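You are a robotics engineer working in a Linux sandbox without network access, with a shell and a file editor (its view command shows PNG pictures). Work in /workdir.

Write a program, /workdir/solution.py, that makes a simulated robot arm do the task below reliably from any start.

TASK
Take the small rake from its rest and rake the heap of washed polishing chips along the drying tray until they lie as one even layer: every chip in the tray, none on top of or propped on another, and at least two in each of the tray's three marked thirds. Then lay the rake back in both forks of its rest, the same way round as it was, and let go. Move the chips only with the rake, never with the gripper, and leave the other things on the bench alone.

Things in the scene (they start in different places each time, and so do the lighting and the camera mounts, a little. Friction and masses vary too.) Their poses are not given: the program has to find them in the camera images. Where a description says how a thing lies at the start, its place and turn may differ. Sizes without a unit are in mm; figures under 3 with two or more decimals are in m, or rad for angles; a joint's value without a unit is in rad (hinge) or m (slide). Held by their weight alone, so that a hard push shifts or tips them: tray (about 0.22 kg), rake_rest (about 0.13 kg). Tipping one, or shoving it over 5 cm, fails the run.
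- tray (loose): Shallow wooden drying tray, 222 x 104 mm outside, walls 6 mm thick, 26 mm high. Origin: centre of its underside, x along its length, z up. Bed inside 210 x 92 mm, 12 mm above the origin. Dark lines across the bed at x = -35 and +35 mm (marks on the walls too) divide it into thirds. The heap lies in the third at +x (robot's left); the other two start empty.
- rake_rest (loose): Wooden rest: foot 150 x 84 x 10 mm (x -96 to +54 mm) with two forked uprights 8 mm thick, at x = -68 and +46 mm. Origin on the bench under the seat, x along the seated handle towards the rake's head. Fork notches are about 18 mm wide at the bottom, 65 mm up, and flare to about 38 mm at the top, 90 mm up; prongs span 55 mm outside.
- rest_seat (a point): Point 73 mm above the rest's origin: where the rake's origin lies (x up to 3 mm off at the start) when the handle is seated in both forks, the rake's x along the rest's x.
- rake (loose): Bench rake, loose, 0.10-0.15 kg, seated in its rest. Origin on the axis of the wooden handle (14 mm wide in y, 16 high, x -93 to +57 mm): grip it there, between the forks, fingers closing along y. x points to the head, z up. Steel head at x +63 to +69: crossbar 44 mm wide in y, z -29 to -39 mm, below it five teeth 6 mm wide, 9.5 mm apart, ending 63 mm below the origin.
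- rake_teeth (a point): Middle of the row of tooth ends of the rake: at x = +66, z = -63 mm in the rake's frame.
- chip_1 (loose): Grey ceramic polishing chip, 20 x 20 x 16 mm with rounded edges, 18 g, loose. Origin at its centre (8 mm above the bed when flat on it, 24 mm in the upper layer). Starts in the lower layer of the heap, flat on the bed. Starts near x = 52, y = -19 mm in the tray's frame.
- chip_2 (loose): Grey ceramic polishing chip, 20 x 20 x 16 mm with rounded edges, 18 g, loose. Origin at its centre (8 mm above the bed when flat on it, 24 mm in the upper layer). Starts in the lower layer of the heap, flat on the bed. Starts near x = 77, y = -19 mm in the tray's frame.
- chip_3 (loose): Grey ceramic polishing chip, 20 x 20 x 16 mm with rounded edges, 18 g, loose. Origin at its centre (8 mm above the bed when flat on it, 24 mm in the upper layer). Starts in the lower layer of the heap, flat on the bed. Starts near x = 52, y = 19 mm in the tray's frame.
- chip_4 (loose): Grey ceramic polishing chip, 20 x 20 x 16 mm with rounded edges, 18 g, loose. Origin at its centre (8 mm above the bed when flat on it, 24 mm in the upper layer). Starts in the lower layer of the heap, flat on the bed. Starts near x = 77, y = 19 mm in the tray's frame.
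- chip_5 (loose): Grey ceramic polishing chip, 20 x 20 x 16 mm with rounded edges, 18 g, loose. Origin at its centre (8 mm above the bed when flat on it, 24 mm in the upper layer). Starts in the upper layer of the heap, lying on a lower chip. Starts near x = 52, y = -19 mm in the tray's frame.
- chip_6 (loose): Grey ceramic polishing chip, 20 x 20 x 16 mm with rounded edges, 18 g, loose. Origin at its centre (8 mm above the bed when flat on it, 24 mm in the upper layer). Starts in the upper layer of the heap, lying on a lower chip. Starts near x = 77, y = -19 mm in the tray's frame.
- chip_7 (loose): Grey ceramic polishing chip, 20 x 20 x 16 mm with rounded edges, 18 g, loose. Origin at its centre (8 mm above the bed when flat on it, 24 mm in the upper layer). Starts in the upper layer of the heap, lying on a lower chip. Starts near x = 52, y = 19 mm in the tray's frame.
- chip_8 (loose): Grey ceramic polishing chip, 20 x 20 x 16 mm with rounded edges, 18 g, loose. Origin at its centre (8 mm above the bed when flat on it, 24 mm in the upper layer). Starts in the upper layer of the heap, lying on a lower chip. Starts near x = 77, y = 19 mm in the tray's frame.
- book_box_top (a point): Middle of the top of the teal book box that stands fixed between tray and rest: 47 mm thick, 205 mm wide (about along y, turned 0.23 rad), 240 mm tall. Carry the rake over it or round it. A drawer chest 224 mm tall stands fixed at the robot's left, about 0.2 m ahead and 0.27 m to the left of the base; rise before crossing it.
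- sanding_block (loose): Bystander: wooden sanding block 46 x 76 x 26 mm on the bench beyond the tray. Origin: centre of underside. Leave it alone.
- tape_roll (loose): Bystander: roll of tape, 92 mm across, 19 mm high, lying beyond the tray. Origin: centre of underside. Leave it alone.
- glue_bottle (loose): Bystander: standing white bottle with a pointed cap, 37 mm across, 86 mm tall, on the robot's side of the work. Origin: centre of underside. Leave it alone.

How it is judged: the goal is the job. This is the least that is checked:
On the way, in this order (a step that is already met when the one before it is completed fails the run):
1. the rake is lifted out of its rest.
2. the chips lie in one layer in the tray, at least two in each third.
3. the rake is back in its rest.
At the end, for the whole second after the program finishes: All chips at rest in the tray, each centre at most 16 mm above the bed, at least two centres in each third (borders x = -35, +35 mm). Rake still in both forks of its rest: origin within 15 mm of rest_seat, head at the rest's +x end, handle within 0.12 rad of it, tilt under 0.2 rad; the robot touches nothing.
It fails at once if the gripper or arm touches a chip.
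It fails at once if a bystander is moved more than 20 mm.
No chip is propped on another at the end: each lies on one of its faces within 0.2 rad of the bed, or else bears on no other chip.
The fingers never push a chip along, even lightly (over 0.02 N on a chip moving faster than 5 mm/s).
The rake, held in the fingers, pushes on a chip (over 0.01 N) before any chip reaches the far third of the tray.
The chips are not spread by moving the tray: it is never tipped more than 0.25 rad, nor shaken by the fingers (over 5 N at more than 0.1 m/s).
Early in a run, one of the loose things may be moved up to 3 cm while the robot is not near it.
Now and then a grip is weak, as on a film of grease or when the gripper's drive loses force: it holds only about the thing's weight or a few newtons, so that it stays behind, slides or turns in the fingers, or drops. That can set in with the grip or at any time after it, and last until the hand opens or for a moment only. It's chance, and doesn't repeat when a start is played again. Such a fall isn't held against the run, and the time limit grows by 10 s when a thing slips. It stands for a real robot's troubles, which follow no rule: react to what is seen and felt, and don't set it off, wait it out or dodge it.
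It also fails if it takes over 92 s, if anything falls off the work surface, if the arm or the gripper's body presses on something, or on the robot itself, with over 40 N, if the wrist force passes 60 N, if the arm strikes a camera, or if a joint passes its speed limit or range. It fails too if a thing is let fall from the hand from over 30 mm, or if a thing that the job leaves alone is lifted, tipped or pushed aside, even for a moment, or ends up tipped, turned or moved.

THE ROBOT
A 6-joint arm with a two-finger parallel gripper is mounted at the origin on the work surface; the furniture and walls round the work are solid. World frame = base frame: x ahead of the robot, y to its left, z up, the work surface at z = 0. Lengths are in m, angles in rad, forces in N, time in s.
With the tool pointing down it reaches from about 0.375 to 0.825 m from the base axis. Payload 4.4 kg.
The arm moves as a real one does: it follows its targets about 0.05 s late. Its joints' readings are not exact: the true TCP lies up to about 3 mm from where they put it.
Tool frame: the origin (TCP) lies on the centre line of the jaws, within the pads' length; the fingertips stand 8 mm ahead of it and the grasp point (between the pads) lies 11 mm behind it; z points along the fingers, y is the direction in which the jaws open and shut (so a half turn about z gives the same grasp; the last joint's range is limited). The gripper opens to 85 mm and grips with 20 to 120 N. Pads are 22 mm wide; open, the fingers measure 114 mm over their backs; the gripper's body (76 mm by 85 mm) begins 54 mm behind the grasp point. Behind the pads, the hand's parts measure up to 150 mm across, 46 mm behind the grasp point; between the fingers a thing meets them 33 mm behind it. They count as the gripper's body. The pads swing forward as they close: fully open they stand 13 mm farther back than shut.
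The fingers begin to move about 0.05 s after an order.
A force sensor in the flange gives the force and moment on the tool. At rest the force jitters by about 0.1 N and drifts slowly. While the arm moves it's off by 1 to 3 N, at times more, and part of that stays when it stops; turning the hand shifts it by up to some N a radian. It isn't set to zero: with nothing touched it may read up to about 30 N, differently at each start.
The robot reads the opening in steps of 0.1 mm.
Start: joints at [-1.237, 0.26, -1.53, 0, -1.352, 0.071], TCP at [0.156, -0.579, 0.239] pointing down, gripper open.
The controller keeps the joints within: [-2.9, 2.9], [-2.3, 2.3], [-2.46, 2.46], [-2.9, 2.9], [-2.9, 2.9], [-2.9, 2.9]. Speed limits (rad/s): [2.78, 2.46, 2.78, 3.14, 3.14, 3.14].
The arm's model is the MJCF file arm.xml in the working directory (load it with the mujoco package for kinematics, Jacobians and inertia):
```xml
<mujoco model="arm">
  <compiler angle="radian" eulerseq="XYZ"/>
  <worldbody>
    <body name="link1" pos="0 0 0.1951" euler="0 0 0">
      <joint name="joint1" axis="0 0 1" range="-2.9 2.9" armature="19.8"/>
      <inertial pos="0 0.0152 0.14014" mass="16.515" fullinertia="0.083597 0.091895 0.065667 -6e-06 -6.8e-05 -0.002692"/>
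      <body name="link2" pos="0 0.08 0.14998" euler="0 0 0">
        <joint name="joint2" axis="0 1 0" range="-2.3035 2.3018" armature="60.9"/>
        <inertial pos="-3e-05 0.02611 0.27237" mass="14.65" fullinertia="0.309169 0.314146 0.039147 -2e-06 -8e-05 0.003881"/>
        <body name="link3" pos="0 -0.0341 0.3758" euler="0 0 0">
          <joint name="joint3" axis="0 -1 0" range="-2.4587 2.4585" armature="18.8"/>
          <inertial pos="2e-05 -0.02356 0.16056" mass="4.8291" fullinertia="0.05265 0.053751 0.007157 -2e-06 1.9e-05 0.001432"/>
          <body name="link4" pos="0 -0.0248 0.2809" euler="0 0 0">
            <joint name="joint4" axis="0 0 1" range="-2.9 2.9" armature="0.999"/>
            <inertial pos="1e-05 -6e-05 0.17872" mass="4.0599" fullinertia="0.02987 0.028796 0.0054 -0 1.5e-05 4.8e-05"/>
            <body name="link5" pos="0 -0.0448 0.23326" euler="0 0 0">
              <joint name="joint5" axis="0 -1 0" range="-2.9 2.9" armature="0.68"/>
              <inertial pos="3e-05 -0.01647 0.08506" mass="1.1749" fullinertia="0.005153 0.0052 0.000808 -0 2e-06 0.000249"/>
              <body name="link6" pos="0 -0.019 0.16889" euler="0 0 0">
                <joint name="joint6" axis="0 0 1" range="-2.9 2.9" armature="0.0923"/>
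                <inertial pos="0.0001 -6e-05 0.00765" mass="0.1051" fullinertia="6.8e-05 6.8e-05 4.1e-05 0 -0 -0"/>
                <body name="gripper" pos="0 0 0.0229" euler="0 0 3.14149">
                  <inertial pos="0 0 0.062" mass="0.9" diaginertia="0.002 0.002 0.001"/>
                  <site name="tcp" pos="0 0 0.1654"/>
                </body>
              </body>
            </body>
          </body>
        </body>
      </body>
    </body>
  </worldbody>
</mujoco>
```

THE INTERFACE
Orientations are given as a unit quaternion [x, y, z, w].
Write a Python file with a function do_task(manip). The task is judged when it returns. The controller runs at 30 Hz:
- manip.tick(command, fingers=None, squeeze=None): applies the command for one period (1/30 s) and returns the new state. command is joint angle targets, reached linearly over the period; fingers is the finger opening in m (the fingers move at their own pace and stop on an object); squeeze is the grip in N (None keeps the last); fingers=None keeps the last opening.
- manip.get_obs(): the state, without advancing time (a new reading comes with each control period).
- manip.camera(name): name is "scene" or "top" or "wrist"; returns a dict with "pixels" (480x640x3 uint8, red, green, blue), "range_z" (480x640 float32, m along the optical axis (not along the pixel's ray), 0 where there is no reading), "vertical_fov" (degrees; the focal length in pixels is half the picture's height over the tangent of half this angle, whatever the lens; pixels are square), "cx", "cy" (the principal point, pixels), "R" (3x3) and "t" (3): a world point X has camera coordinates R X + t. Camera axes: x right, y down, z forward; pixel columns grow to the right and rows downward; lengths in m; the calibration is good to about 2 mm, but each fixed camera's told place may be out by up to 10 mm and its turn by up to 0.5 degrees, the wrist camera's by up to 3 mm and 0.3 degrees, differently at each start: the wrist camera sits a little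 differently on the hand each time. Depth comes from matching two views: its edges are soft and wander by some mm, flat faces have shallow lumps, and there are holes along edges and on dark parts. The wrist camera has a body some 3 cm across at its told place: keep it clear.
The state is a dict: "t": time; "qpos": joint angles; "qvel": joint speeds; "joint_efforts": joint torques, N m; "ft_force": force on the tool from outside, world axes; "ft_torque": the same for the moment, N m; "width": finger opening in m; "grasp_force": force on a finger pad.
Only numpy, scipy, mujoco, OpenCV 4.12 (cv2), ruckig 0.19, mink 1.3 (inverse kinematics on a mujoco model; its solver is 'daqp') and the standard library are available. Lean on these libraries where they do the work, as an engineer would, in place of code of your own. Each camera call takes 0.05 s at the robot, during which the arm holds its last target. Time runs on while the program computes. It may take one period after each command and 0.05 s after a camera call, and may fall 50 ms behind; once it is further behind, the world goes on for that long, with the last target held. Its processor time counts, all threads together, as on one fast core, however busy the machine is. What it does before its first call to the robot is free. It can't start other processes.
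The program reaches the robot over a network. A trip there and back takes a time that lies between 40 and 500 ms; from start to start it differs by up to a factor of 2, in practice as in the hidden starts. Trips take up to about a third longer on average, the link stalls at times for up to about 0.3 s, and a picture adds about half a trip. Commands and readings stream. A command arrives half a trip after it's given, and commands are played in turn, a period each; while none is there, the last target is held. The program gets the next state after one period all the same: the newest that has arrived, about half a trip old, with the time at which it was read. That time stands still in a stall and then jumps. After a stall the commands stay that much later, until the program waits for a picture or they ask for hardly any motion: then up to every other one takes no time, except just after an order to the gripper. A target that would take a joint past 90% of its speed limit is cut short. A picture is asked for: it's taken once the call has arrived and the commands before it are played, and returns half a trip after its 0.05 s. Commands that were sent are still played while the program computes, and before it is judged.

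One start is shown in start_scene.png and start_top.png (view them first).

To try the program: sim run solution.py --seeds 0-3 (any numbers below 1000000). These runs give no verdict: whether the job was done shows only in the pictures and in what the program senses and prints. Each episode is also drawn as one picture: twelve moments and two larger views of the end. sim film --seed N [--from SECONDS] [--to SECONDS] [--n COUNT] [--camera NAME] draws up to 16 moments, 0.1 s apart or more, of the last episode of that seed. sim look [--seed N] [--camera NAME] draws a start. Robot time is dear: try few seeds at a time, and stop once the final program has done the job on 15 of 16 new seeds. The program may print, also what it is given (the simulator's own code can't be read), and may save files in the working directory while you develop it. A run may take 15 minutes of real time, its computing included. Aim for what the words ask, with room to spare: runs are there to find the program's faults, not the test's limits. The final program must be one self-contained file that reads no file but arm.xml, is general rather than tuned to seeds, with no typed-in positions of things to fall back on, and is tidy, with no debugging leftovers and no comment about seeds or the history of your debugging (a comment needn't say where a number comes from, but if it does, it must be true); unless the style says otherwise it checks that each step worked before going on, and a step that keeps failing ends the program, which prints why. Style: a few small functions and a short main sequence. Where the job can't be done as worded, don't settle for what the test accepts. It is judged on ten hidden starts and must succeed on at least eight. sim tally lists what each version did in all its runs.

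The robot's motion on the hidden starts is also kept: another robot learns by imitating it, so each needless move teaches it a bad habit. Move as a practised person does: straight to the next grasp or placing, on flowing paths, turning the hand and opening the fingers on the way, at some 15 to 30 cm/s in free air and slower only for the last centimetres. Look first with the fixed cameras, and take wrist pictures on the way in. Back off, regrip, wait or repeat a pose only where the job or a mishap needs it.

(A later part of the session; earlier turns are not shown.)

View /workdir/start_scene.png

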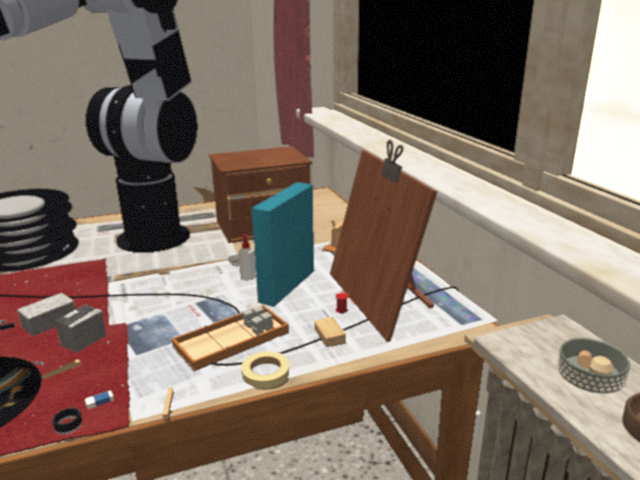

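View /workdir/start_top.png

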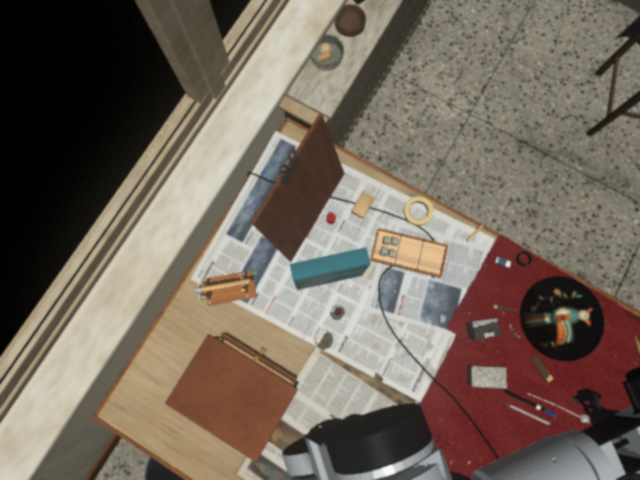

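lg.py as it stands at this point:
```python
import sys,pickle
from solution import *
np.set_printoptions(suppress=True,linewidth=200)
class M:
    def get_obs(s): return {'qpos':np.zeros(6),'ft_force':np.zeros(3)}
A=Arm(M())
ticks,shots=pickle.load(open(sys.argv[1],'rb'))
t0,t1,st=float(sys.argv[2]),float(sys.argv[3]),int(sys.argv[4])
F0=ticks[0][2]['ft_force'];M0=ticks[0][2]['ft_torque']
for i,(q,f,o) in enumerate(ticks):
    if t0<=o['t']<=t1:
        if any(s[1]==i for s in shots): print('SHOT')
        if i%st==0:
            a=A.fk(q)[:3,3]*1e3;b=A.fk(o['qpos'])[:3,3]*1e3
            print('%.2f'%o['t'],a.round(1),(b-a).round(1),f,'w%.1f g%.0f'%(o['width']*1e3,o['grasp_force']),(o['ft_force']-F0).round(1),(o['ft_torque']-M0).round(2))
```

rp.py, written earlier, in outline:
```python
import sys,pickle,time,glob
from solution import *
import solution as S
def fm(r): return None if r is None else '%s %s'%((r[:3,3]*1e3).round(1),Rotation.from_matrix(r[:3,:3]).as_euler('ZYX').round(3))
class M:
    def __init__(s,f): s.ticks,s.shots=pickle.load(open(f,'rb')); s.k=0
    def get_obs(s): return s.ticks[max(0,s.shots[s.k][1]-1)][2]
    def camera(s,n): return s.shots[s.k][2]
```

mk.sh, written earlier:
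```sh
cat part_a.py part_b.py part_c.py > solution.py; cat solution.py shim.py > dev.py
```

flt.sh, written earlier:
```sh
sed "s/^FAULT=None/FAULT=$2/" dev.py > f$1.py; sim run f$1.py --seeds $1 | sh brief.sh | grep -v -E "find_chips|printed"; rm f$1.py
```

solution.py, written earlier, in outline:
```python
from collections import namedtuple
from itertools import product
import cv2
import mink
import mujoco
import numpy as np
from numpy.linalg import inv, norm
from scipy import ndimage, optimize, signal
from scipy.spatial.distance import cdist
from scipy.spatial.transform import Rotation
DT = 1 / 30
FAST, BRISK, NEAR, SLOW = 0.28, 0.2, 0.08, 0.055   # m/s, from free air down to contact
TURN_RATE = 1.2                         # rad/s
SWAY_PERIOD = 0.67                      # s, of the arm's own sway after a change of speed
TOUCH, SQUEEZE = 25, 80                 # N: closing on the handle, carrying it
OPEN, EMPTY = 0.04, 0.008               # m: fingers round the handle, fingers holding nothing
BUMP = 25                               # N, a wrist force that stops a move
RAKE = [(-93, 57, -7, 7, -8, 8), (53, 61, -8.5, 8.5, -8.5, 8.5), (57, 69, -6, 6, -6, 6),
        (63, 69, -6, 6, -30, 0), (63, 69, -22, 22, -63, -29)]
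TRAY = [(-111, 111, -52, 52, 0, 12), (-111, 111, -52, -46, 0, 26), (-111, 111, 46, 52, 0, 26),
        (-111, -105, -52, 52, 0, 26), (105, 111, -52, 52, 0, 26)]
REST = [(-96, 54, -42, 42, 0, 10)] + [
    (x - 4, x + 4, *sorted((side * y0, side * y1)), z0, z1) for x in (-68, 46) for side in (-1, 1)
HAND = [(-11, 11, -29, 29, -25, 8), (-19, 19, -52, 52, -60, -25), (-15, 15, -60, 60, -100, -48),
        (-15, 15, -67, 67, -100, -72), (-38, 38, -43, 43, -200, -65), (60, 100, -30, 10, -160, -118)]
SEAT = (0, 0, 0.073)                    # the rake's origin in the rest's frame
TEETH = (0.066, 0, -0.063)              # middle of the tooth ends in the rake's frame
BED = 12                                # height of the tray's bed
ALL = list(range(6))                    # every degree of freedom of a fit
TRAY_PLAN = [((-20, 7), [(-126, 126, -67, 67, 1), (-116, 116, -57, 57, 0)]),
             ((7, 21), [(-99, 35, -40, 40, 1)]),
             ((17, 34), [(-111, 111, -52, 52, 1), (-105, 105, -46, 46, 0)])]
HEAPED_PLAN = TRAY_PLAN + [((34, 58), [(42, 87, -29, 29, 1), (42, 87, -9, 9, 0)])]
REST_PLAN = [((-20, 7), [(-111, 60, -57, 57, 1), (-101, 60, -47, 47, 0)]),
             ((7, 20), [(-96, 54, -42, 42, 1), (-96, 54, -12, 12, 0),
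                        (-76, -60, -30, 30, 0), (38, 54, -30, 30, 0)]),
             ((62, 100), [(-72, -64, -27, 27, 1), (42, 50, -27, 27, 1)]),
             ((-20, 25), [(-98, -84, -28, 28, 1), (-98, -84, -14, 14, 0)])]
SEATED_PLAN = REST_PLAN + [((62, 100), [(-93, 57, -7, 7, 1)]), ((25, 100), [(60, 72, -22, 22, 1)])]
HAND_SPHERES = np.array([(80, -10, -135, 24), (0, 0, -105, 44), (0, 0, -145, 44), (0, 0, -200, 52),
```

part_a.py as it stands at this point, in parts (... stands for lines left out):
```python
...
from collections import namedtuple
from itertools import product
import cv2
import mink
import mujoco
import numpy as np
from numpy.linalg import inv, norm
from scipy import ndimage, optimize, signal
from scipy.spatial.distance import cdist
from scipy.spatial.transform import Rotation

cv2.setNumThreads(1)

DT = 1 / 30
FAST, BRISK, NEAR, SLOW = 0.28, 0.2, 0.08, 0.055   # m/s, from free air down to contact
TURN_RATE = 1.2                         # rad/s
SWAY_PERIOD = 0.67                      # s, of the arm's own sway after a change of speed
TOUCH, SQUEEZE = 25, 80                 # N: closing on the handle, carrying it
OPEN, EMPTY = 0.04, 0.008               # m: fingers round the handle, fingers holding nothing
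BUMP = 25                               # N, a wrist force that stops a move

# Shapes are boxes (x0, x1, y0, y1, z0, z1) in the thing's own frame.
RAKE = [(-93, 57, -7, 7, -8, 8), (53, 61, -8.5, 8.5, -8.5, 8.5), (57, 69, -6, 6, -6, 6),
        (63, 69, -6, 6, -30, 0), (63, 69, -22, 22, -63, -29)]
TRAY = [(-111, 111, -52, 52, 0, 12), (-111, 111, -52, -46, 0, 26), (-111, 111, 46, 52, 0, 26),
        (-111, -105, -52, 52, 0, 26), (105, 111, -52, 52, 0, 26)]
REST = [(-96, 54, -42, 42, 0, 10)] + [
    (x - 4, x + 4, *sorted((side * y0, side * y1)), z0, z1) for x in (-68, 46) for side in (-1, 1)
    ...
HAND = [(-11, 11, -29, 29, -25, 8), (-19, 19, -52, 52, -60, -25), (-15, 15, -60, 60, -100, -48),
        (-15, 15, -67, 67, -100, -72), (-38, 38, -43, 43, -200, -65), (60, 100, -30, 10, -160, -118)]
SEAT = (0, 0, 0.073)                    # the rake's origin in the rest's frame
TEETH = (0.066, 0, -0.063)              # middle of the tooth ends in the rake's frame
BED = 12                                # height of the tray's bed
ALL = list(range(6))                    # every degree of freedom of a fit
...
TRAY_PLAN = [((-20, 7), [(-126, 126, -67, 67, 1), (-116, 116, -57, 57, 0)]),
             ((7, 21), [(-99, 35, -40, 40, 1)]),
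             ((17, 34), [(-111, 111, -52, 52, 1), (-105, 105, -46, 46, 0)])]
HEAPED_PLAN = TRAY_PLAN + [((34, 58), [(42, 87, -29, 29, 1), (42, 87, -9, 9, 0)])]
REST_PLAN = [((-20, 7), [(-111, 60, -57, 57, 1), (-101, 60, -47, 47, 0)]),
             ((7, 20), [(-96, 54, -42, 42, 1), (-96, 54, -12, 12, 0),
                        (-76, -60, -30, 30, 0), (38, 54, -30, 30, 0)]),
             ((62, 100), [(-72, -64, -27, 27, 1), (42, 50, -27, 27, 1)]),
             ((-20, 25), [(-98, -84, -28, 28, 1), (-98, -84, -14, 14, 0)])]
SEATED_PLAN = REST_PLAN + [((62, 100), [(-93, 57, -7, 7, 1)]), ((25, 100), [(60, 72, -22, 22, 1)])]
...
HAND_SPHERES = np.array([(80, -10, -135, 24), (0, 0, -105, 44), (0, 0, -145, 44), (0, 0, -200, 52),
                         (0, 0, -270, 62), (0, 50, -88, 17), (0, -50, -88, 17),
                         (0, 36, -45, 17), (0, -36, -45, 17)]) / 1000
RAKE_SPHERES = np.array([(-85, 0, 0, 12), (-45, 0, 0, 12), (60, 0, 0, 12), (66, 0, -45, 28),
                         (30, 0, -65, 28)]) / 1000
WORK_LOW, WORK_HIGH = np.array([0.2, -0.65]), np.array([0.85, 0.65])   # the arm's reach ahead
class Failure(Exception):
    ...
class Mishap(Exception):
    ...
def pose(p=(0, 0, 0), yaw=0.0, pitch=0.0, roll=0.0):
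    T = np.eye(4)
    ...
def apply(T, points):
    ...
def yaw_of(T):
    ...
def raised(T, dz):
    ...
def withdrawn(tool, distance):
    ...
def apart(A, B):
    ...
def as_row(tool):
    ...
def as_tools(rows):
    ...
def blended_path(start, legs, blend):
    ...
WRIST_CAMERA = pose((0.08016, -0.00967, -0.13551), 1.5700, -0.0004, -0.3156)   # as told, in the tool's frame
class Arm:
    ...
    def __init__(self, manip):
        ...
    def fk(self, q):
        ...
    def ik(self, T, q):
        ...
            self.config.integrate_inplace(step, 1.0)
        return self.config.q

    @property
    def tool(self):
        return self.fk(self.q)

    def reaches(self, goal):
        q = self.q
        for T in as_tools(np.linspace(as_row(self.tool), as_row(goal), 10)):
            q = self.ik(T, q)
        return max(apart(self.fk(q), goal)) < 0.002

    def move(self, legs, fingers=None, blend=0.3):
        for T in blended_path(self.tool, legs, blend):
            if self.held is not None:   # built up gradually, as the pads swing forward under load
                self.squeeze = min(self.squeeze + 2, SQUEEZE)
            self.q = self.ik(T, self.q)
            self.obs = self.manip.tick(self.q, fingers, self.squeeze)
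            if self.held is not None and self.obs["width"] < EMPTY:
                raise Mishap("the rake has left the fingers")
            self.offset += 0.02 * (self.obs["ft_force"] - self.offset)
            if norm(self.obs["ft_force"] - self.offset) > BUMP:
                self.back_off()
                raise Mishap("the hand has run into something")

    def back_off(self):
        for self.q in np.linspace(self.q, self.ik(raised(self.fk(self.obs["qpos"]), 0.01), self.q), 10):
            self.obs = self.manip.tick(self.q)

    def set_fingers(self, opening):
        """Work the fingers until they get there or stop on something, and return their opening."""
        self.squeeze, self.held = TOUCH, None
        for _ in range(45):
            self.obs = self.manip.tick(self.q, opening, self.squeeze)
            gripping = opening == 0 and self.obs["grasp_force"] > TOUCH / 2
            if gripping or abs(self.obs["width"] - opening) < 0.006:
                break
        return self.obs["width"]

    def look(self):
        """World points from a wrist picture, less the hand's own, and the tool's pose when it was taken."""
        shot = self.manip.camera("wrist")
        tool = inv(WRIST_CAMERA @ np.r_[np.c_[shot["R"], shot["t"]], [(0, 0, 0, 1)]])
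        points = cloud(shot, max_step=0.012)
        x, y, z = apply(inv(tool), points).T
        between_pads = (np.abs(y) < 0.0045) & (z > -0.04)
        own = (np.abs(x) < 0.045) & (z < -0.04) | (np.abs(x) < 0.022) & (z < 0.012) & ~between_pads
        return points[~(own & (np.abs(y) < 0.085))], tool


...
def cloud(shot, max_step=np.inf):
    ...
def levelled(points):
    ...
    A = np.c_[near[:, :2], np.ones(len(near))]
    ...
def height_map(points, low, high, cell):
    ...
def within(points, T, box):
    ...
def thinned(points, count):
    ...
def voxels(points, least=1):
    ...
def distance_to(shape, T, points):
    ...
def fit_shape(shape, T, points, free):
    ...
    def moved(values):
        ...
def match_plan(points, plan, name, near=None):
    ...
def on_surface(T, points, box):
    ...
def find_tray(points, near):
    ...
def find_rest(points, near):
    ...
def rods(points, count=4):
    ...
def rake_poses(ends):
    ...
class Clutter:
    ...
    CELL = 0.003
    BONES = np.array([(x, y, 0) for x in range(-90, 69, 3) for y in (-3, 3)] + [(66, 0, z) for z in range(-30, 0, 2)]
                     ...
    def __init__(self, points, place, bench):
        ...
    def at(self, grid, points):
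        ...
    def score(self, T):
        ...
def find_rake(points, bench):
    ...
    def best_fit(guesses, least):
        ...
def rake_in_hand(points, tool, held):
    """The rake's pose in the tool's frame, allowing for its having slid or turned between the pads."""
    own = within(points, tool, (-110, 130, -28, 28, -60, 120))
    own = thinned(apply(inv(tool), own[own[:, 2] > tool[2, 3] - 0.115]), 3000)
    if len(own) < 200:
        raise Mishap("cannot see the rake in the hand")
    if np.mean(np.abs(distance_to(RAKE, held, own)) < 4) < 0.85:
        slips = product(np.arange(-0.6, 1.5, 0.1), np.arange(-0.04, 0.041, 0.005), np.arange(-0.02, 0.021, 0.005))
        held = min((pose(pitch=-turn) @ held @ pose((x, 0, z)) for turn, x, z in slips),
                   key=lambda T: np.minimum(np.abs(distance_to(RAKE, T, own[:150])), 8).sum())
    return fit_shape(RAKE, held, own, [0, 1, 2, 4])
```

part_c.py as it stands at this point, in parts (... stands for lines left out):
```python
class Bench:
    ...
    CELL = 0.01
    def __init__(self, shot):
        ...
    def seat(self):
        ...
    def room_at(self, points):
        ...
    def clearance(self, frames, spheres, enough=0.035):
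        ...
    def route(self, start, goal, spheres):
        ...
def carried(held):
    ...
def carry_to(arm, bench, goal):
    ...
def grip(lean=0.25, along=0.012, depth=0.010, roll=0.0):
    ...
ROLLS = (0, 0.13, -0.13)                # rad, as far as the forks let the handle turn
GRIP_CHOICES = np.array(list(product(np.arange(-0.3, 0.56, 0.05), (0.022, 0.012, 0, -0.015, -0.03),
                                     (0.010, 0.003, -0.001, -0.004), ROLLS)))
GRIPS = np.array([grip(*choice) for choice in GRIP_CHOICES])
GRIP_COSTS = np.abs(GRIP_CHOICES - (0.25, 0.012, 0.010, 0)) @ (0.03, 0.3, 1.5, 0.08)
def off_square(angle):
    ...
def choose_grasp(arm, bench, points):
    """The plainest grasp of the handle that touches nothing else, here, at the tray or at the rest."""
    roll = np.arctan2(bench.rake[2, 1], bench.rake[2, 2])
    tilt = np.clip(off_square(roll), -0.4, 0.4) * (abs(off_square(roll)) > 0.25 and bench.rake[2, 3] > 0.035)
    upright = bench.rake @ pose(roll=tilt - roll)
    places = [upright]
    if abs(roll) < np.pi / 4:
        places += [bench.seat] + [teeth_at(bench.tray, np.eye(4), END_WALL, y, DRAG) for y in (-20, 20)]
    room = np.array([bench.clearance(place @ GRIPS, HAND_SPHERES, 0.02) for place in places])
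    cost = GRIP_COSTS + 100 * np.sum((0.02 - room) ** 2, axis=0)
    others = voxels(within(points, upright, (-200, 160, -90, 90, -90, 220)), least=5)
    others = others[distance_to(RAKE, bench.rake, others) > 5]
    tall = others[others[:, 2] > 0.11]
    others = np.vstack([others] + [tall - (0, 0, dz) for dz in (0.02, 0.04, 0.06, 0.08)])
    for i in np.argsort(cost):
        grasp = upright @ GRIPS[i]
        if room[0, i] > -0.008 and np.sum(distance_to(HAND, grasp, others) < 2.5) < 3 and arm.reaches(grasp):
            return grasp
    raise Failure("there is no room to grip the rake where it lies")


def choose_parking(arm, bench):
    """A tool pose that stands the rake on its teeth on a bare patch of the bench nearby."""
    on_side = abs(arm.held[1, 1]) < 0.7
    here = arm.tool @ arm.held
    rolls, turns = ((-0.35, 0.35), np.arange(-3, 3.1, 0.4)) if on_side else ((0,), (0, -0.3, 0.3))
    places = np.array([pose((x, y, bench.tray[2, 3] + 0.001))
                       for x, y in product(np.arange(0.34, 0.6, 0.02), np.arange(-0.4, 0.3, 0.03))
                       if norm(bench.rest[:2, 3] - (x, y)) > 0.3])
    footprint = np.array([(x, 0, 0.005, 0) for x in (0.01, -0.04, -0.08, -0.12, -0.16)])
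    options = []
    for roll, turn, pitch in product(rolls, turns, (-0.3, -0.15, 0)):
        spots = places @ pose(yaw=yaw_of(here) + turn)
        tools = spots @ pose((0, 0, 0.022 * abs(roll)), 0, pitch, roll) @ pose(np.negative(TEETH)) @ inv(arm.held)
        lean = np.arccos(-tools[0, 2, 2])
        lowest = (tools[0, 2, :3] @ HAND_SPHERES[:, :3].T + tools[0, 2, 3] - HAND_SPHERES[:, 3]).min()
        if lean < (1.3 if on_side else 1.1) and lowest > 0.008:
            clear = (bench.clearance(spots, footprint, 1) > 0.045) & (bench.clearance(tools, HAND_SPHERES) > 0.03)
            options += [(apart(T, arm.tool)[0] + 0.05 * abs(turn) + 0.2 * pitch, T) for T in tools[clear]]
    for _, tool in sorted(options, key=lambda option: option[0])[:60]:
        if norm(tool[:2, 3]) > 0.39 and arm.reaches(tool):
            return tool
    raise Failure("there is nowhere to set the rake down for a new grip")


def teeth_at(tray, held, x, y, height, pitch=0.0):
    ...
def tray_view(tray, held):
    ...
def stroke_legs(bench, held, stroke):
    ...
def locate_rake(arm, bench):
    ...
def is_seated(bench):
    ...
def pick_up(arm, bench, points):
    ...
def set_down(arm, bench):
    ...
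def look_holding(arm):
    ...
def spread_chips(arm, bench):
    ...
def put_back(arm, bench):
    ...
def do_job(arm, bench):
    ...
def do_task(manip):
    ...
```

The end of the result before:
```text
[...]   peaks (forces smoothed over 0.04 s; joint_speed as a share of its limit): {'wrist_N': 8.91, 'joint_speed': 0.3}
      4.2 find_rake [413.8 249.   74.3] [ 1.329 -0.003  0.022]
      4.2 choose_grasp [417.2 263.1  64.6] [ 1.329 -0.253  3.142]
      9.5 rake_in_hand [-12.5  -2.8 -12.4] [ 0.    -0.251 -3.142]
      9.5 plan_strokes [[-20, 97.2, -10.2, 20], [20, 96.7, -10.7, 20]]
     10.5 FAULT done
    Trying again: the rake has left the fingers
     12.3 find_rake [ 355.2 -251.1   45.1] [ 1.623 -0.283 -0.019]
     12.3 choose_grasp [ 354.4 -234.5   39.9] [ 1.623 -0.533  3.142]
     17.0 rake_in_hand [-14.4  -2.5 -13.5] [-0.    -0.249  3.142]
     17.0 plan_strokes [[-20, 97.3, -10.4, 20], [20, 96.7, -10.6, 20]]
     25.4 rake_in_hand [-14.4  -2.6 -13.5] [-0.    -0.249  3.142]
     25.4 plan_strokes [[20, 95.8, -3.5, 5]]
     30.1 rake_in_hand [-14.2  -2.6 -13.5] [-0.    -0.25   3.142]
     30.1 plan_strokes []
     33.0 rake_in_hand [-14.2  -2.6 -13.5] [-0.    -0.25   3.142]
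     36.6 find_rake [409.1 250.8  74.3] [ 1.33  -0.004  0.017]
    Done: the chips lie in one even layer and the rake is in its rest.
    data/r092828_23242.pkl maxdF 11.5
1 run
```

```bash
cd /workdir; python - <<'E'
import pickle,cv2,numpy as np,glob
a=pickle.load(open(glob.glob('data/*_22985.pkl')[0],'rb'))[1];b=pickle.load(open(glob.glob('data/*_23194.pkl')[0],'rb'))[1]
cv2.imwrite('pics/w.png',np.hstack([a[2][2]['pixels'],b[2][2]['pixels']])[:,:,::-1])
E
python lg.py data/*_23194.pkl 10 11 1 | cut -c50-;python lg.py data/*_22985.pkl 10.1 12 1 | cut -c1-5,40-
```

View /workdir/pics/w.png

```text
None w12.4 g78 [-11.5  -1.   -1.1] [-0.25 -0.13 -0.49]
None w12.4 g78 [-12.2  -0.8  -1.2] [-0.24 -0.13 -0.46]
None w12.4 g78 [-11.1  -0.1  -2.4] [-0.24 -0.13 -0.45]
None w12.4 g78 [-11.4   0.5  -1.5] [-0.24 -0.15 -0.46]
None w12.4 g78 [-11.2   1.1  -2.2] [-0.25 -0.14 -0.45]
0.0146 w12.4 g78 [-11.2  -0.2  -1.3] [-0.26 -0.14 -0.47]
0.0146 w12.4 g78 [-9.3 -0.7 -0.5] [-0.26 -0.16 -0.48]
0.0146 w12.4 g78 [-9.5 -0.2 -0.2] [-0.3  -0.15 -0.46]
0 w12.4 g78 [-10.9  -1.3  -1.7] [-0.32 -0.16 -0.48]
None w12.4 g78 [-11.1  -1.1  -1.8] [-0.32 -0.17 -0.46]
None w12.4 g78 [-11.3  -1.6  -2.5] [-0.32 -0.16 -0.47]
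e w12.4 g78 [-10.7   0.3  -2. ] [-0.3  -0.16 -0.48]
e w12.4 g78 [-11.4   0.8  -1.9] [-0.29 -0.18 -0.47]
e w12.4 g78 [-11.9   1.6  -1.9] [-0.26 -0.16 -0.46]
e w13.8 g18 [-11.7   0.6  -1.1] [-0.27 -0.13 -0.46]
e w14.5 g0 [-11.4   0.9   0.2] [-0.15 -0.14 -0.44]
10.11.3  23. ] None w12.2 g78 [-10.1  -0.1  -1.4] [-0.25 -0.09 -0.45]
10.14.6  21.8] None w12.2 g78 [-12.    1.   -2.6] [-0.24 -0.13 -0.45]
10.17.8  21. ] 0.0146 w12.2 g78 [-11.1   0.6  -1.8] [-0.26 -0.11 -0.45]
10.22.2  18.5] 0.0146 w12.2 g78 [-9.3 -0.4 -0.5] [-0.27 -0.14 -0.46]
10.24.2  17.5] 0.0146 w12.2 g78 [-10.    0.3  -0.3] [-0.3  -0.16 -0.45]
10.28.5  15.9] 0 w12.2 g78 [-10.6  -0.6  -1. ] [-0.32 -0.16 -0.45]
10.30.5  14.7] None w12.2 g78 [-11.5  -1.   -1.5] [-0.32 -0.15 -0.45]
10.33.2  12.9] None w12.2 g78 [-10.9  -1.9  -2.3] [-0.3  -0.14 -0.45]
10.38 10.8] None w12.2 g78 [-12.2   0.2  -2.5] [-0.31 -0.16 -0.46]
10.41  9.4] None w12.2 g78 [-11.4   0.6  -1.7] [-0.29 -0.15 -0.46]
10.43  8.5] None w12.2 g78 [-11.3   1.6  -2.3] [-0.29 -0.15 -0.47]
10.47  7.4] None w12.9 g53 [-11.6   0.7  -1. ] [-0.26 -0.12 -0.45]
10.51  6.7] None w14.4 g0 [-12.3   0.7   0.7] [-0.17 -0.11 -0.43]
SHOT
11.36  1.7] None w0.0 g0 [-11.7   0.2  -0.1] [-0.18 -0.14 -0.43]
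11.39  1.7] 0.04 w0.0 g0 [-11.8  -0.   -0.2] [-0.17 -0.14 -0.44]
11.43  1.6] 0.04 w0.0 g0 [-11.8   0.4   0.1] [-0.18 -0.12 -0.43]
11.45.2] 0.04 w0.0 g0 [-11.5   0.3  -0.1] [-0.16 -0.14 -0.42]
11.49.5] 0.04 w2.4 g0 [-11.8   0.    0.1] [-0.15 -0.14 -0.43]
11.53 -0.6] 0.04 w7.1 g0 [-11.5   0.3   0.2] [-0.16 -0.14 -0.43]
11.55 -2.2] 0.04 w10.9 g0 [-11.4  -0.1   0.4] [-0.16 -0.14 -0.43]
11.59 -4.2] 0.04 w17.0 g0 [-11.3   0.    0.3] [-0.14 -0.15 -0.43]
11.62 -6.8] 0.04 w22.0 g0 [-11.    0.5  -0. ] [-0.13 -0.15 -0.44]
11.66 -9.6] 0.04 w27.0 g0 [-10.6   0.4  -0.8] [-0.16 -0.16 -0.44]
11.69.8 -11.8] 0.04 w32.0 g0 [-10.9   1.5  -1.6] [-0.13 -0.12 -0.44]
11.72.8 -13.2] 0.04 w37.0 g0 [-12.1   1.9  -1. ] [-0.13 -0.11 -0.43]
11.76.8 -13.8] 0.04 w39.8 g0 [-11.2   0.1  -0. ] [-0.12 -0.14 -0.41]
11.79.9 -13.7] 0.04 w40.0 g0 [-11.7   0.4   0.4] [-0.14 -0.13 -0.42]
11.82.5 -13.4] 0.04 w40.0 g0 [-10.8   0.8  -0.2] [-0.16 -0.16 -0.44]
11.86.3 -13. ] 0.04 w40.0 g0 [-10.5  -0.8   1.1] [-0.16 -0.15 -0.46]
11.89.4 -13. ] 0.04 w40.0 g0 [-11.4  -1.2  -0.2] [-0.17 -0.16 -0.44]
11.92.5 -14.4] 0.04 w40.0 g0 [-11.2   0.4  -0.6] [-0.18 -0.19 -0.46]
11.96.1 -14.2] 0.04 w40.0 g0 [-11.6  -0.1  -0.2] [-0.17 -0.16 -0.44]
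11.99.5 -15.1] 0.04 w40.0 g0 [-12.1   0.9  -0.1] [-0.16 -0.17 -0.44]
```

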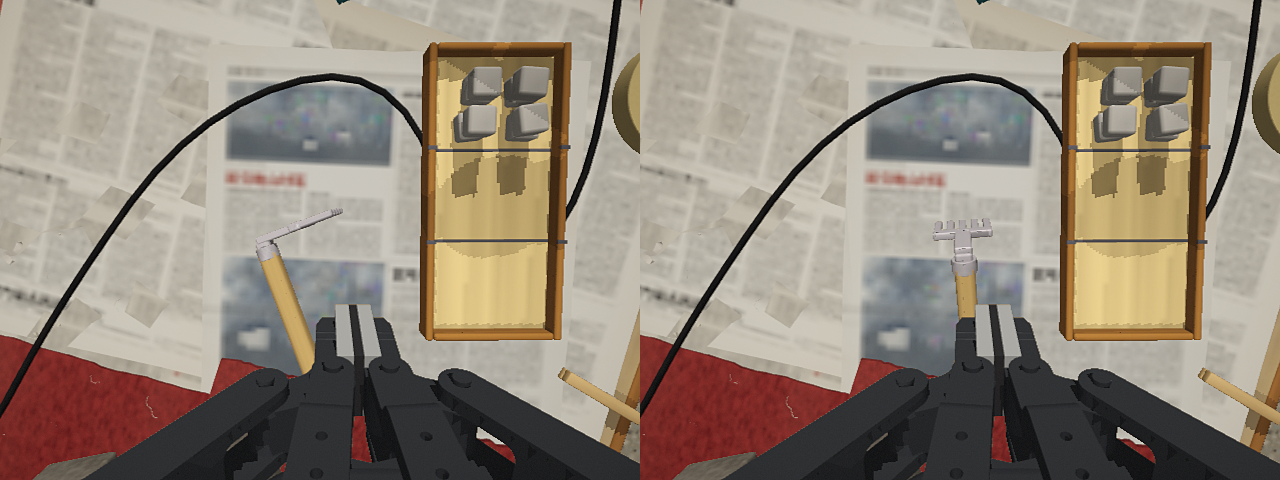

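```bash
cd /workdir; python - <<'E'
s=open('part_a.py').read()
s=s.replace("""            if self.held is not None and self.obs["width"] < EMPTY:
                raise Mishap("the rake has left the fingers")
""","""            self.check_grip()
""")
s=s.replace("""    def move(""","""    def check_grip(self):
        if self.held is not None and self.obs["width"] < EMPTY:
            raise Mishap("the rake has left the fingers")

    def move(""")
s=s.replace("""        shot = self.manip.camera("wrist")
""","""        shot = self.manip.camera("wrist")
        self.obs = self.manip.get_obs()
        self.check_grip()
""")
old=s[s.index("    own = within(points, tool, (-110"):]
s=s.replace(old,'''    def explained(T):
        return len(own) > 200 and np.mean(np.abs(distance_to(RAKE, T, own)) < 4) > 0.8

    own = within(points, tool, (-110, 130, -28, 28, -60, 120))
    own = thinned(apply(inv(tool), own[own[:, 2] > tool[2, 3] - 0.115]), 3000)
    if not explained(held):
        slips = product(np.arange(-0.6, 1.5, 0.1), np.arange(-0.04, 0.041, 0.005), np.arange(-0.02, 0.021, 0.005))
        held = min((pose(pitch=-turn) @ held @ pose((x, 0, z)) for turn, x, z in slips),
                   key=lambda T: np.minimum(np.abs(distance_to(RAKE, T, own[:150])), 8).sum())
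    held = fit_shape(RAKE, held, own, [0, 1, 2, 4])
    if not explained(held):
        raise Mishap("cannot make out the rake in the hand")
    return held
''')
open('part_a.py','w').write(s)
E
sh mk.sh;  sh flt.sh 23 "(105,0.0146,3)"; sh flt.sh 25 "(100,0.0143,3)"
```

```text
seed 23: ran (39.28 s, 2.08 s of it while the program computed)
  peaks (forces smoothed over 0.04 s; joint_speed as a share of its limit): {'wrist_N': 9.82, 'joint_speed': 0.29}
      4.6 find_rake [477.1 323.3  76.2] [1.405 0.002 0.042]
      4.6 choose_grasp [479.5 337.6  66.5] [ 1.405 -0.248  3.142]
     10.2 FAULT done
    Trying again: the rake has left the fingers
     12.2 find_rake [ 477.4 -314.5   46.6] [ 1.352 -0.28   0.04 ]
     12.2 choose_grasp [ 481.  -298.3   41.3] [ 1.352 -0.53   3.142]
     17.3 rake_in_hand [-14.    0.  -13.4] [ 0.    -0.251  3.142]
     17.3 plan_strokes [[-20, 97.7, -10.2, 20], [20, 97.4, -10.5, 20]]
     25.9 rake_in_hand [-13.5   0.3 -13.3] [ 0.    -0.252  3.142]
     25.9 plan_strokes [[20, 96.8, -6.5, 5]]
     30.6 rake_in_hand [-14.2   0.3 -13.4] [ 0.    -0.25   3.142]
     30.6 plan_strokes []
     33.7 rake_in_hand [-14.   -0.  -13.4] [ 0.    -0.252  3.142]
     37.7 find_rake [476.1 323.8  76.3] [1.408 0.002 0.017]
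    Done: the chips lie in one even layer and the rake is in its rest.
    data/r092318_23319.pkl maxdF 17.5
1 run
seed 25: stopped at 19.83 s: the arm or the gripper's body pressed on something with over 40 N (arm wrist1 on clip_board_c3) (19.83 s, 1.69 s of it while the program computed)
  peaks (forces smoothed over 0.04 s; joint_speed as a share of its limit): {'wrist_N': 9.47, 'joint_speed': 0.89}
      4.5 find_rake [433.  306.5  74.5] [ 1.324 -0.003  0.024]
      4.5 choose_grasp [436.5 320.6  64.9] [ 1.324 -0.253  3.142]
      9.9 FAULT done
    Trying again: the rake has left the fingers
     11.7 find_rake [ 335.2 -281.3   14.1] [1.239 0.041 1.976]
     11.7 choose_grasp [ 335.  -282.1   18. ] [ 1.239 -0.209  3.142]
     15.2 choose_parking [ 526.8 -270.1   60.8] [-1.12  -0.231  1.875]
    data/r101964_23355.pkl maxdF 10.4
1 run
```

```bash
cd /workdir; python - <<'E'
s=open('part_a.py').read()
old=s[s.index("    def reaches("):s.index("    def check_grip")]
s=s.replace(old,'''    def reaches(self, goal, room_at):
        """Whether the joints get there clear of their limits and of a straight wrist, with room for the forearm."""
        q = self.q
        for T in as_tools(np.linspace(as_row(self.tool), as_row(goal), 12)):
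            q = self.ik(T, q)
            if q[4] > -0.4:
                return False
        reached = max(apart(self.fk(q), goal)) < 0.002
        forearm = np.linspace(self.config.data.body("link4").xpos, self.config.data.body("link5").xpos, 4)
        return reached and room_at(forearm).min() > 0.1 and forearm[:, 2].min() > 0.12

''')
open('part_a.py','w').write(s)
s=open('part_c.py').read()
s=s.replace("""        if room[0, i] > -0.008 and np.sum(distance_to(HAND, grasp, others) < 2.5) < 3 and arm.reaches(grasp):
""","""        if (room[0, i] > -0.008 and np.sum(distance_to(HAND, grasp, others) < 2.5) < 3
                and arm.reaches(grasp, bench.room_at)):
""")
s=s.replace("""    for _, tool in sorted(options, key=lambda option: option[0])[:60]:
        if norm(tool[:2, 3]) > 0.39 and arm.reaches(tool):
""","""    for _, tool in sorted(options, key=lambda option: option[0])[:200]:
        if arm.reaches(tool, bench.room_at):
""")
s=s.replace("""            options += [(apart(T, arm.tool)[0] + 0.05 * abs(turn) + 0.2 * pitch, T) for T in tools[clear]]
""","""            costs = norm(tools[:, :3, 3] - here[:3, 3], axis=1) + 0.05 * abs(turn) + 0.2 * pitch
            options += sorted(zip(costs[clear], tools[clear]), key=lambda option: option[0])[:8]
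""")
open('part_c.py','w').write(s)
E
sh mk.sh; cat > t11.py <<'E'
from rp import *
import solution as S
class Fake:
    def __init__(s,q): s.o={'qpos':q,'ft_force':np.zeros(3),'width':.014,'grasp_force':30,'t':0}; s.Q=[]
    def get_obs(s): return s.o
    def tick(s,q,f=None,sq=None):
        s.Q.append(q.copy());s.o=dict(s.o,qpos=q.copy(),width=f if f else s.o['width']);return s.o
rng=np.random.default_rng(0)
for f in sorted(glob.glob('data/r*_22[67]*.pkl'))[:8]+glob.glob('data/*_23355.pkl'):
  m=M(f);B=Bench(m.camera('top'))
  for kind in ('L','R','turn'):
    F=Fake(m.ticks[m.shots[2][1]-1][0]);A=Arm(F)
    if kind=='turn': A.held=pose(pitch=-rng.uniform(.2,.8))@inv(grip())
    else:
        r=pose((rng.uniform(.35,.43),rng.uniform(-.3,-.15),.015),rng.uniform(.7,1.9));g=r@grip(.2,0,0)
        A.move([(g,.3)]);A.held=inv(grip(.2,0,0))@pose(roll=np.pi/2*(1 if kind=='L' else -1));F.Q=[]
    try:
        t=time.process_time();set_down(A,B);t=time.process_time()-t;park=A.tool;n=len(F.Q)
        over=pose((*B.rake[:2,3],.175),yaw_of(B.rake))@grip();st=withdrawn(A.tool,.05);A.move([(st,BRISK)]+B.route(st,over,HAND_SPHERES))
    except Failure as e: print(f[5:12],kind,e);continue
    Q=np.array(F.Q);Ts=np.array([A.fk(q) for q in Q]);fo=[]
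    for q in Q: A.fk(q);fo.append(B.room_at(np.array([A.config.data.body(b).xpos for b in('link4','link5')])).min())
    low=min((T_[2,:3]@np.array(list(product(b[:2],b[2:4],b[4:]))).T/1e3+T_[2,3]).min() for T_ in Ts for b in HAND)
    print(f[5:12],kind,fm(B.rake),'lean %.2f'%np.arccos(-park[2,2]),'t %.1f vmax %.2f clr %.3f fore %.2f low %.3f q5 %.2f'%(len(Q)/30,np.abs(np.diff(Q,axis=0)).max()*30,B.clearance(Ts,HAND_SPHERES,1).min(),min(fo),low,Q[:,4].max()),'err %.4f'%apart(A.tool,over)[0],'cpu %.1f'%t)
E
python t11.py
```

```text
r046961 L [ 350.7 -314.5   69.9] [-0.251  0.     0.35 ] lean 1.23 t 6.7 vmax 3.22 clr 0.038 fore 0.10 low 0.005 q5 -0.74 err 0.0000 cpu 0.3
r046961 R [ 360.2 -174.6   59.4] [ 1.595 -0.15  -0.35 ] lean 1.26 t 6.6 vmax 1.25 clr 0.016 fore 0.10 low 0.005 q5 -0.98 err 0.0000 cpu 0.1
r046961 turn [ 442.8 -232.7   55.5] [ 1.338 -0.15   0.   ] lean 0.96 t 4.6 vmax 0.92 clr 0.042 fore 0.20 low 0.034 q5 -1.28 err 0.0000 cpu 0.0
r052426 L there is nowhere to set the rake down for a new grip
r052426 R [ 308.8 -247.7   59.7] [ 1.129 -0.15  -0.35 ] lean 1.26 t 6.7 vmax 1.26 clr 0.022 fore 0.15 low 0.005 q5 -1.07 err 0.0000 cpu 0.1
r052426 turn [ 352.5 -241.3   44.1] [ 1.478 -0.3   -0.   ] lean 0.77 t 4.3 vmax 0.98 clr 0.056 fore 0.23 low 0.026 q5 -1.32 err 0.0000 cpu 0.0
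r053999 L [ 370.8 -247.8   70. ] [-2.347  0.     0.35 ] lean 1.23 t 8.9 vmax 2.80 clr 0.031 fore 0.14 low 0.005 q5 -0.76 err 0.0000 cpu 0.3
r053999 R [ 362.2 -241.1   59.4] [ 1.007 -0.15  -0.35 ] lean 1.26 t 6.6 vmax 1.29 clr 0.029 fore 0.15 low 0.005 q5 -0.94 err 0.0000 cpu 0.1
r053999 turn [ 441.2 -239.5   43.8] [ 1.338 -0.3   -0.   ] lean 0.77 t 4.3 vmax 0.81 clr 0.043 fore 0.23 low 0.025 q5 -1.28 err 0.0000 cpu 0.0
r054456 L [ 366.6 -207.5   59.7] [-2.207 -0.15   0.35 ] lean 1.26 t 8.6 vmax 2.71 clr 0.019 fore 0.14 low 0.005 q5 -0.93 err 0.0000 cpu 0.3
r054456 R [ 367.9 -236.2   59.7] [ 1.697 -0.15  -0.35 ] lean 1.26 t 6.6 vmax 1.21 clr 0.024 fore 0.10 low 0.005 q5 -1.04 err 0.0000 cpu 0.1
r054456 turn [ 443.1 -225.9   66.4] [1.618 0.    0.   ] lean 1.04 t 4.8 vmax 1.02 clr 0.051 fore 0.20 low 0.043 q5 -1.33 err 0.0000 cpu 0.0
r061422 L [ 389.9 -191.1   59.6] [-2.557 -0.15   0.35 ] lean 1.26 t 8.9 vmax 2.64 clr 0.028 fore 0.16 low 0.005 q5 -0.86 err 0.0000 cpu 0.3
r061422 R [ 373.2 -236.9   59.6] [ 1.766 -0.15  -0.35 ] lean 1.26 t 6.6 vmax 1.20 clr 0.028 fore 0.10 low 0.005 q5 -1.02 err 0.0000 cpu 0.1
r061422 turn [ 445.5 -241.5   43.9] [ 1.638 -0.3    0.   ] lean 1.07 t 4.8 vmax 1.07 clr 0.033 fore 0.19 low 0.025 q5 -1.33 err 0.0000 cpu 0.0
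r077946 L [ 374.4 -180.9   59.7] [-2.316 -0.15   0.35 ] lean 1.26 t 8.9 vmax 2.84 clr 0.024 fore 0.13 low 0.005 q5 -0.90 err 0.0000 cpu 0.3
r077946 R [ 352.2 -190.6   59.7] [ 1.186 -0.15  -0.35 ] lean 1.26 t 6.6 vmax 1.28 clr 0.034 fore 0.16 low 0.005 q5 -0.98 err 0.0000 cpu 0.1
r077946 turn [ 421.2 -209.5   44. ] [ 1.338 -0.3    0.   ] lean 0.94 t 4.5 vmax 0.97 clr 0.036 fore 0.18 low 0.025 q5 -1.27 err 0.0000 cpu 0.0
r078497 L [ 407.3 -249.    59.6] [-2.513 -0.15   0.35 ] lean 1.26 t 8.6 vmax 2.61 clr 0.052 fore 0.18 low 0.005 q5 -0.85 err 0.0000 cpu 0.3
r078497 R [ 404.2 -265.5   59.6] [ 1.648 -0.15  -0.35 ] lean 1.26 t 6.6 vmax 1.25 clr 0.030 fore 0.14 low 0.005 q5 -1.00 err 0.0000 cpu 0.1
r078497 turn [ 495.2 -300.2   43.9] [ 1.758 -0.3   -0.   ] lean 0.80 t 4.4 vmax 0.98 clr 0.043 fore 0.28 low 0.025 q5 -1.41 err 0.0000 cpu 0.0
r090682 L [ 413.  -135.    59.6] [-3.096 -0.15   0.35 ] lean 1.26 t 8.9 vmax 2.38 clr 0.037 fore 0.16 low 0.005 q5 -0.85 err 0.0061 cpu 0.3
r090682 R [ 417.2 -234.8   59.6] [ 0.903 -0.15  -0.35 ] lean 1.26 t 6.6 vmax 1.42 clr 0.024 fore 0.17 low 0.005 q5 -0.95 err 0.0000 cpu 0.1
r090682 turn [ 472.5 -241.3   43.9] [ 1.478 -0.3    0.   ] lean 0.84 t 4.4 vmax 0.90 clr 0.041 fore 0.24 low 0.025 q5 -1.31 err 0.0000 cpu 0.0
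r101964 L [ 596.9 -316.3   59.6] [ 2.777 -0.15   0.35 ] lean 1.26 t 9.2 vmax 86.71 clr -0.029 fore 0.14 low 0.005 q5 -0.85 err 0.0199 cpu 0.2
r101964 R [ 587.5 -306.2   70.1] [-1.662  0.    -0.35 ] lean 1.23 t 8.0 vmax 9.69 clr 0.022 fore 0.20 low 0.005 q5 -0.20 err 0.0000 cpu 0.2
r101964 turn [ 512.5 -331.3   43.9] [ 1.478 -0.3    0.   ] lean 0.80 t 4.8 vmax 1.18 clr 0.048 fore 0.27 low 0.025 q5 -1.36 err 0.0000 cpu 0.0
```

```bash
cd /workdir; python - <<'E'
s=open('part_a.py').read()
old=s[s.index("    def move("):s.index("    def set_fingers")]
s=s.replace(old,'''    def joint_path(self, tools):
        """Joint targets for the tool poses, slowed wherever a joint would have to hurry."""
        for T in tools:
            q = self.ik(T, self.q)
            if apart(self.fk(q), T)[0] > 0.005:
                raise Failure("the way leads out of the arm's reach")
            periods = int(np.abs(q - self.q).max() / (JOINT_RATE * DT)) + 1
            yield from np.linspace(self.q, q, periods + 1)[1:]

    def move(self, legs, fingers=None, blend=0.3):
        for self.q in self.joint_path(blended_path(self.tool, legs, blend)):
            if self.held is not None:   # built up gradually, as the pads swing forward under load
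                self.squeeze = min(self.squeeze + 2, SQUEEZE)
            self.obs = self.manip.tick(self.q, fingers, self.squeeze)
            self.check_grip()
            self.offset += 0.02 * (self.obs["ft_force"] - self.offset)
            if norm(self.obs["ft_force"] - self.offset) > BUMP:
                self.back_off()
                raise Mishap("the hand has run into something")

    def back_off(self):
        for self.q in np.linspace(self.q, self.ik(raised(self.fk(self.obs["qpos"]), 0.01), self.q), 10):
            self.obs = self.manip.tick(self.q)

''')
s=s.replace("TURN_RATE = 1.2                         # rad/s","TURN_RATE, JOINT_RATE = 1.2, 1.8        # rad/s: of the hand, of any one joint")
open('part_a.py','w').write(s)
s=open('part_c.py').read()
s=s.replace("+ 0.05 * abs(turn) + 0.2 * pitch","+ 0.2 * pitch\n            costs += 0.08 * abs(as_row(tools[np.argmin(costs)])[3] - as_row(arm.tool)[3])")
open('part_c.py','w').write(s)
E
sh mk.sh; python t11.py | grep -v turn | cut -c1-150;  sh flt.sh 25 "(100,0.0143,3)"
```

```text
r046961 L the way leads out of the arm's reach
r046961 R [ 360.2 -174.6   59.4] [ 1.595 -0.15  -0.35 ] lean 1.26 t 6.6 vmax 1.25 clr 0.016 fore 0.10 low 0.005 q5 -0.98 err 0.0000 cpu 0.1
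r052426 L there is nowhere to set the rake down for a new grip
r052426 R [ 308.8 -247.7   59.7] [ 1.129 -0.15  -0.35 ] lean 1.26 t 6.7 vmax 1.26 clr 0.022 fore 0.15 low 0.005 q5 -1.07 err 0.0000 cpu 0.1
r053999 L the way leads out of the arm's reach
r053999 R [ 346.6 -229.6   59.4] [ 1.407 -0.15  -0.35 ] lean 1.26 t 6.6 vmax 1.25 clr 0.034 fore 0.17 low 0.005 q5 -0.94 err 0.0000 cpu 0.1
r054456 L the way leads out of the arm's reach
r054456 R [ 367.9 -236.2   59.7] [ 1.697 -0.15  -0.35 ] lean 1.26 t 6.6 vmax 1.21 clr 0.024 fore 0.10 low 0.005 q5 -1.04 err 0.0000 cpu 0.1
r061422 L the way leads out of the arm's reach
r061422 R [ 373.2 -236.9   59.6] [ 1.766 -0.15  -0.35 ] lean 1.26 t 6.6 vmax 1.20 clr 0.028 fore 0.10 low 0.005 q5 -1.02 err 0.0000 cpu 0.1
r077946 L the way leads out of the arm's reach
r077946 R [ 359.5 -174.4   59.7] [ 1.586 -0.15  -0.35 ] lean 1.26 t 6.6 vmax 1.25 clr 0.030 fore 0.11 low 0.005 q5 -0.98 err 0.0000 cpu 0.1
r078497 L [ 399.8 -235.4   59.6] [-2.113 -0.15   0.35 ] lean 1.26 t 9.0 vmax 1.77 clr 0.046 fore 0.15 low 0.005 q5 -0.83 err 0.0000 cpu 0.4
r078497 R [ 404.2 -265.5   59.6] [ 1.648 -0.15  -0.35 ] lean 1.26 t 6.6 vmax 1.25 clr 0.030 fore 0.14 low 0.005 q5 -1.00 err 0.0000 cpu 0.1
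r090682 L the way leads out of the arm's reach
r090682 R [ 399.6 -225.8   59.6] [ 1.303 -0.15  -0.35 ] lean 1.26 t 6.6 vmax 1.31 clr 0.022 fore 0.17 low 0.005 q5 -0.95 err 0.0000 cpu 0.1
r101964 L the way leads out of the arm's reach
r101964 R [ 587.5 -306.2   70.1] [-1.662  0.    -0.35 ] lean 1.23 t 9.3 vmax 1.76 clr 0.022 fore 0.20 low 0.005 q5 -0.20 err 0.0000 cpu 0.3
seed 25: ran (21.89 s, 1.88 s of it while the program computed)
  peaks (forces smoothed over 0.04 s; joint_speed as a share of its limit): {'wrist_N': 9.33, 'joint_speed': 0.61}
      4.4 find_rake [433.2 307.   74.5] [ 1.318 -0.004  0.029]
      4.4 choose_grasp [436.8 321.   64.9] [ 1.318 -0.254  3.142]
      9.9 FAULT done
    Trying again: the rake has left the fingers
     11.6 find_rake [ 335.  -287.2   14.3] [1.148 0.042 1.979]
     11.6 choose_grasp [ 334.7 -288.    18.2] [ 1.148 -0.208  3.142]
     15.3 choose_parking [ 552.5 -397.2   60.8] [ 2.79  -0.231  1.875]
    Stopped: the way leads out of the arm's reach
    data/r101964_23450.pkl maxdF 13.4
1 run
```

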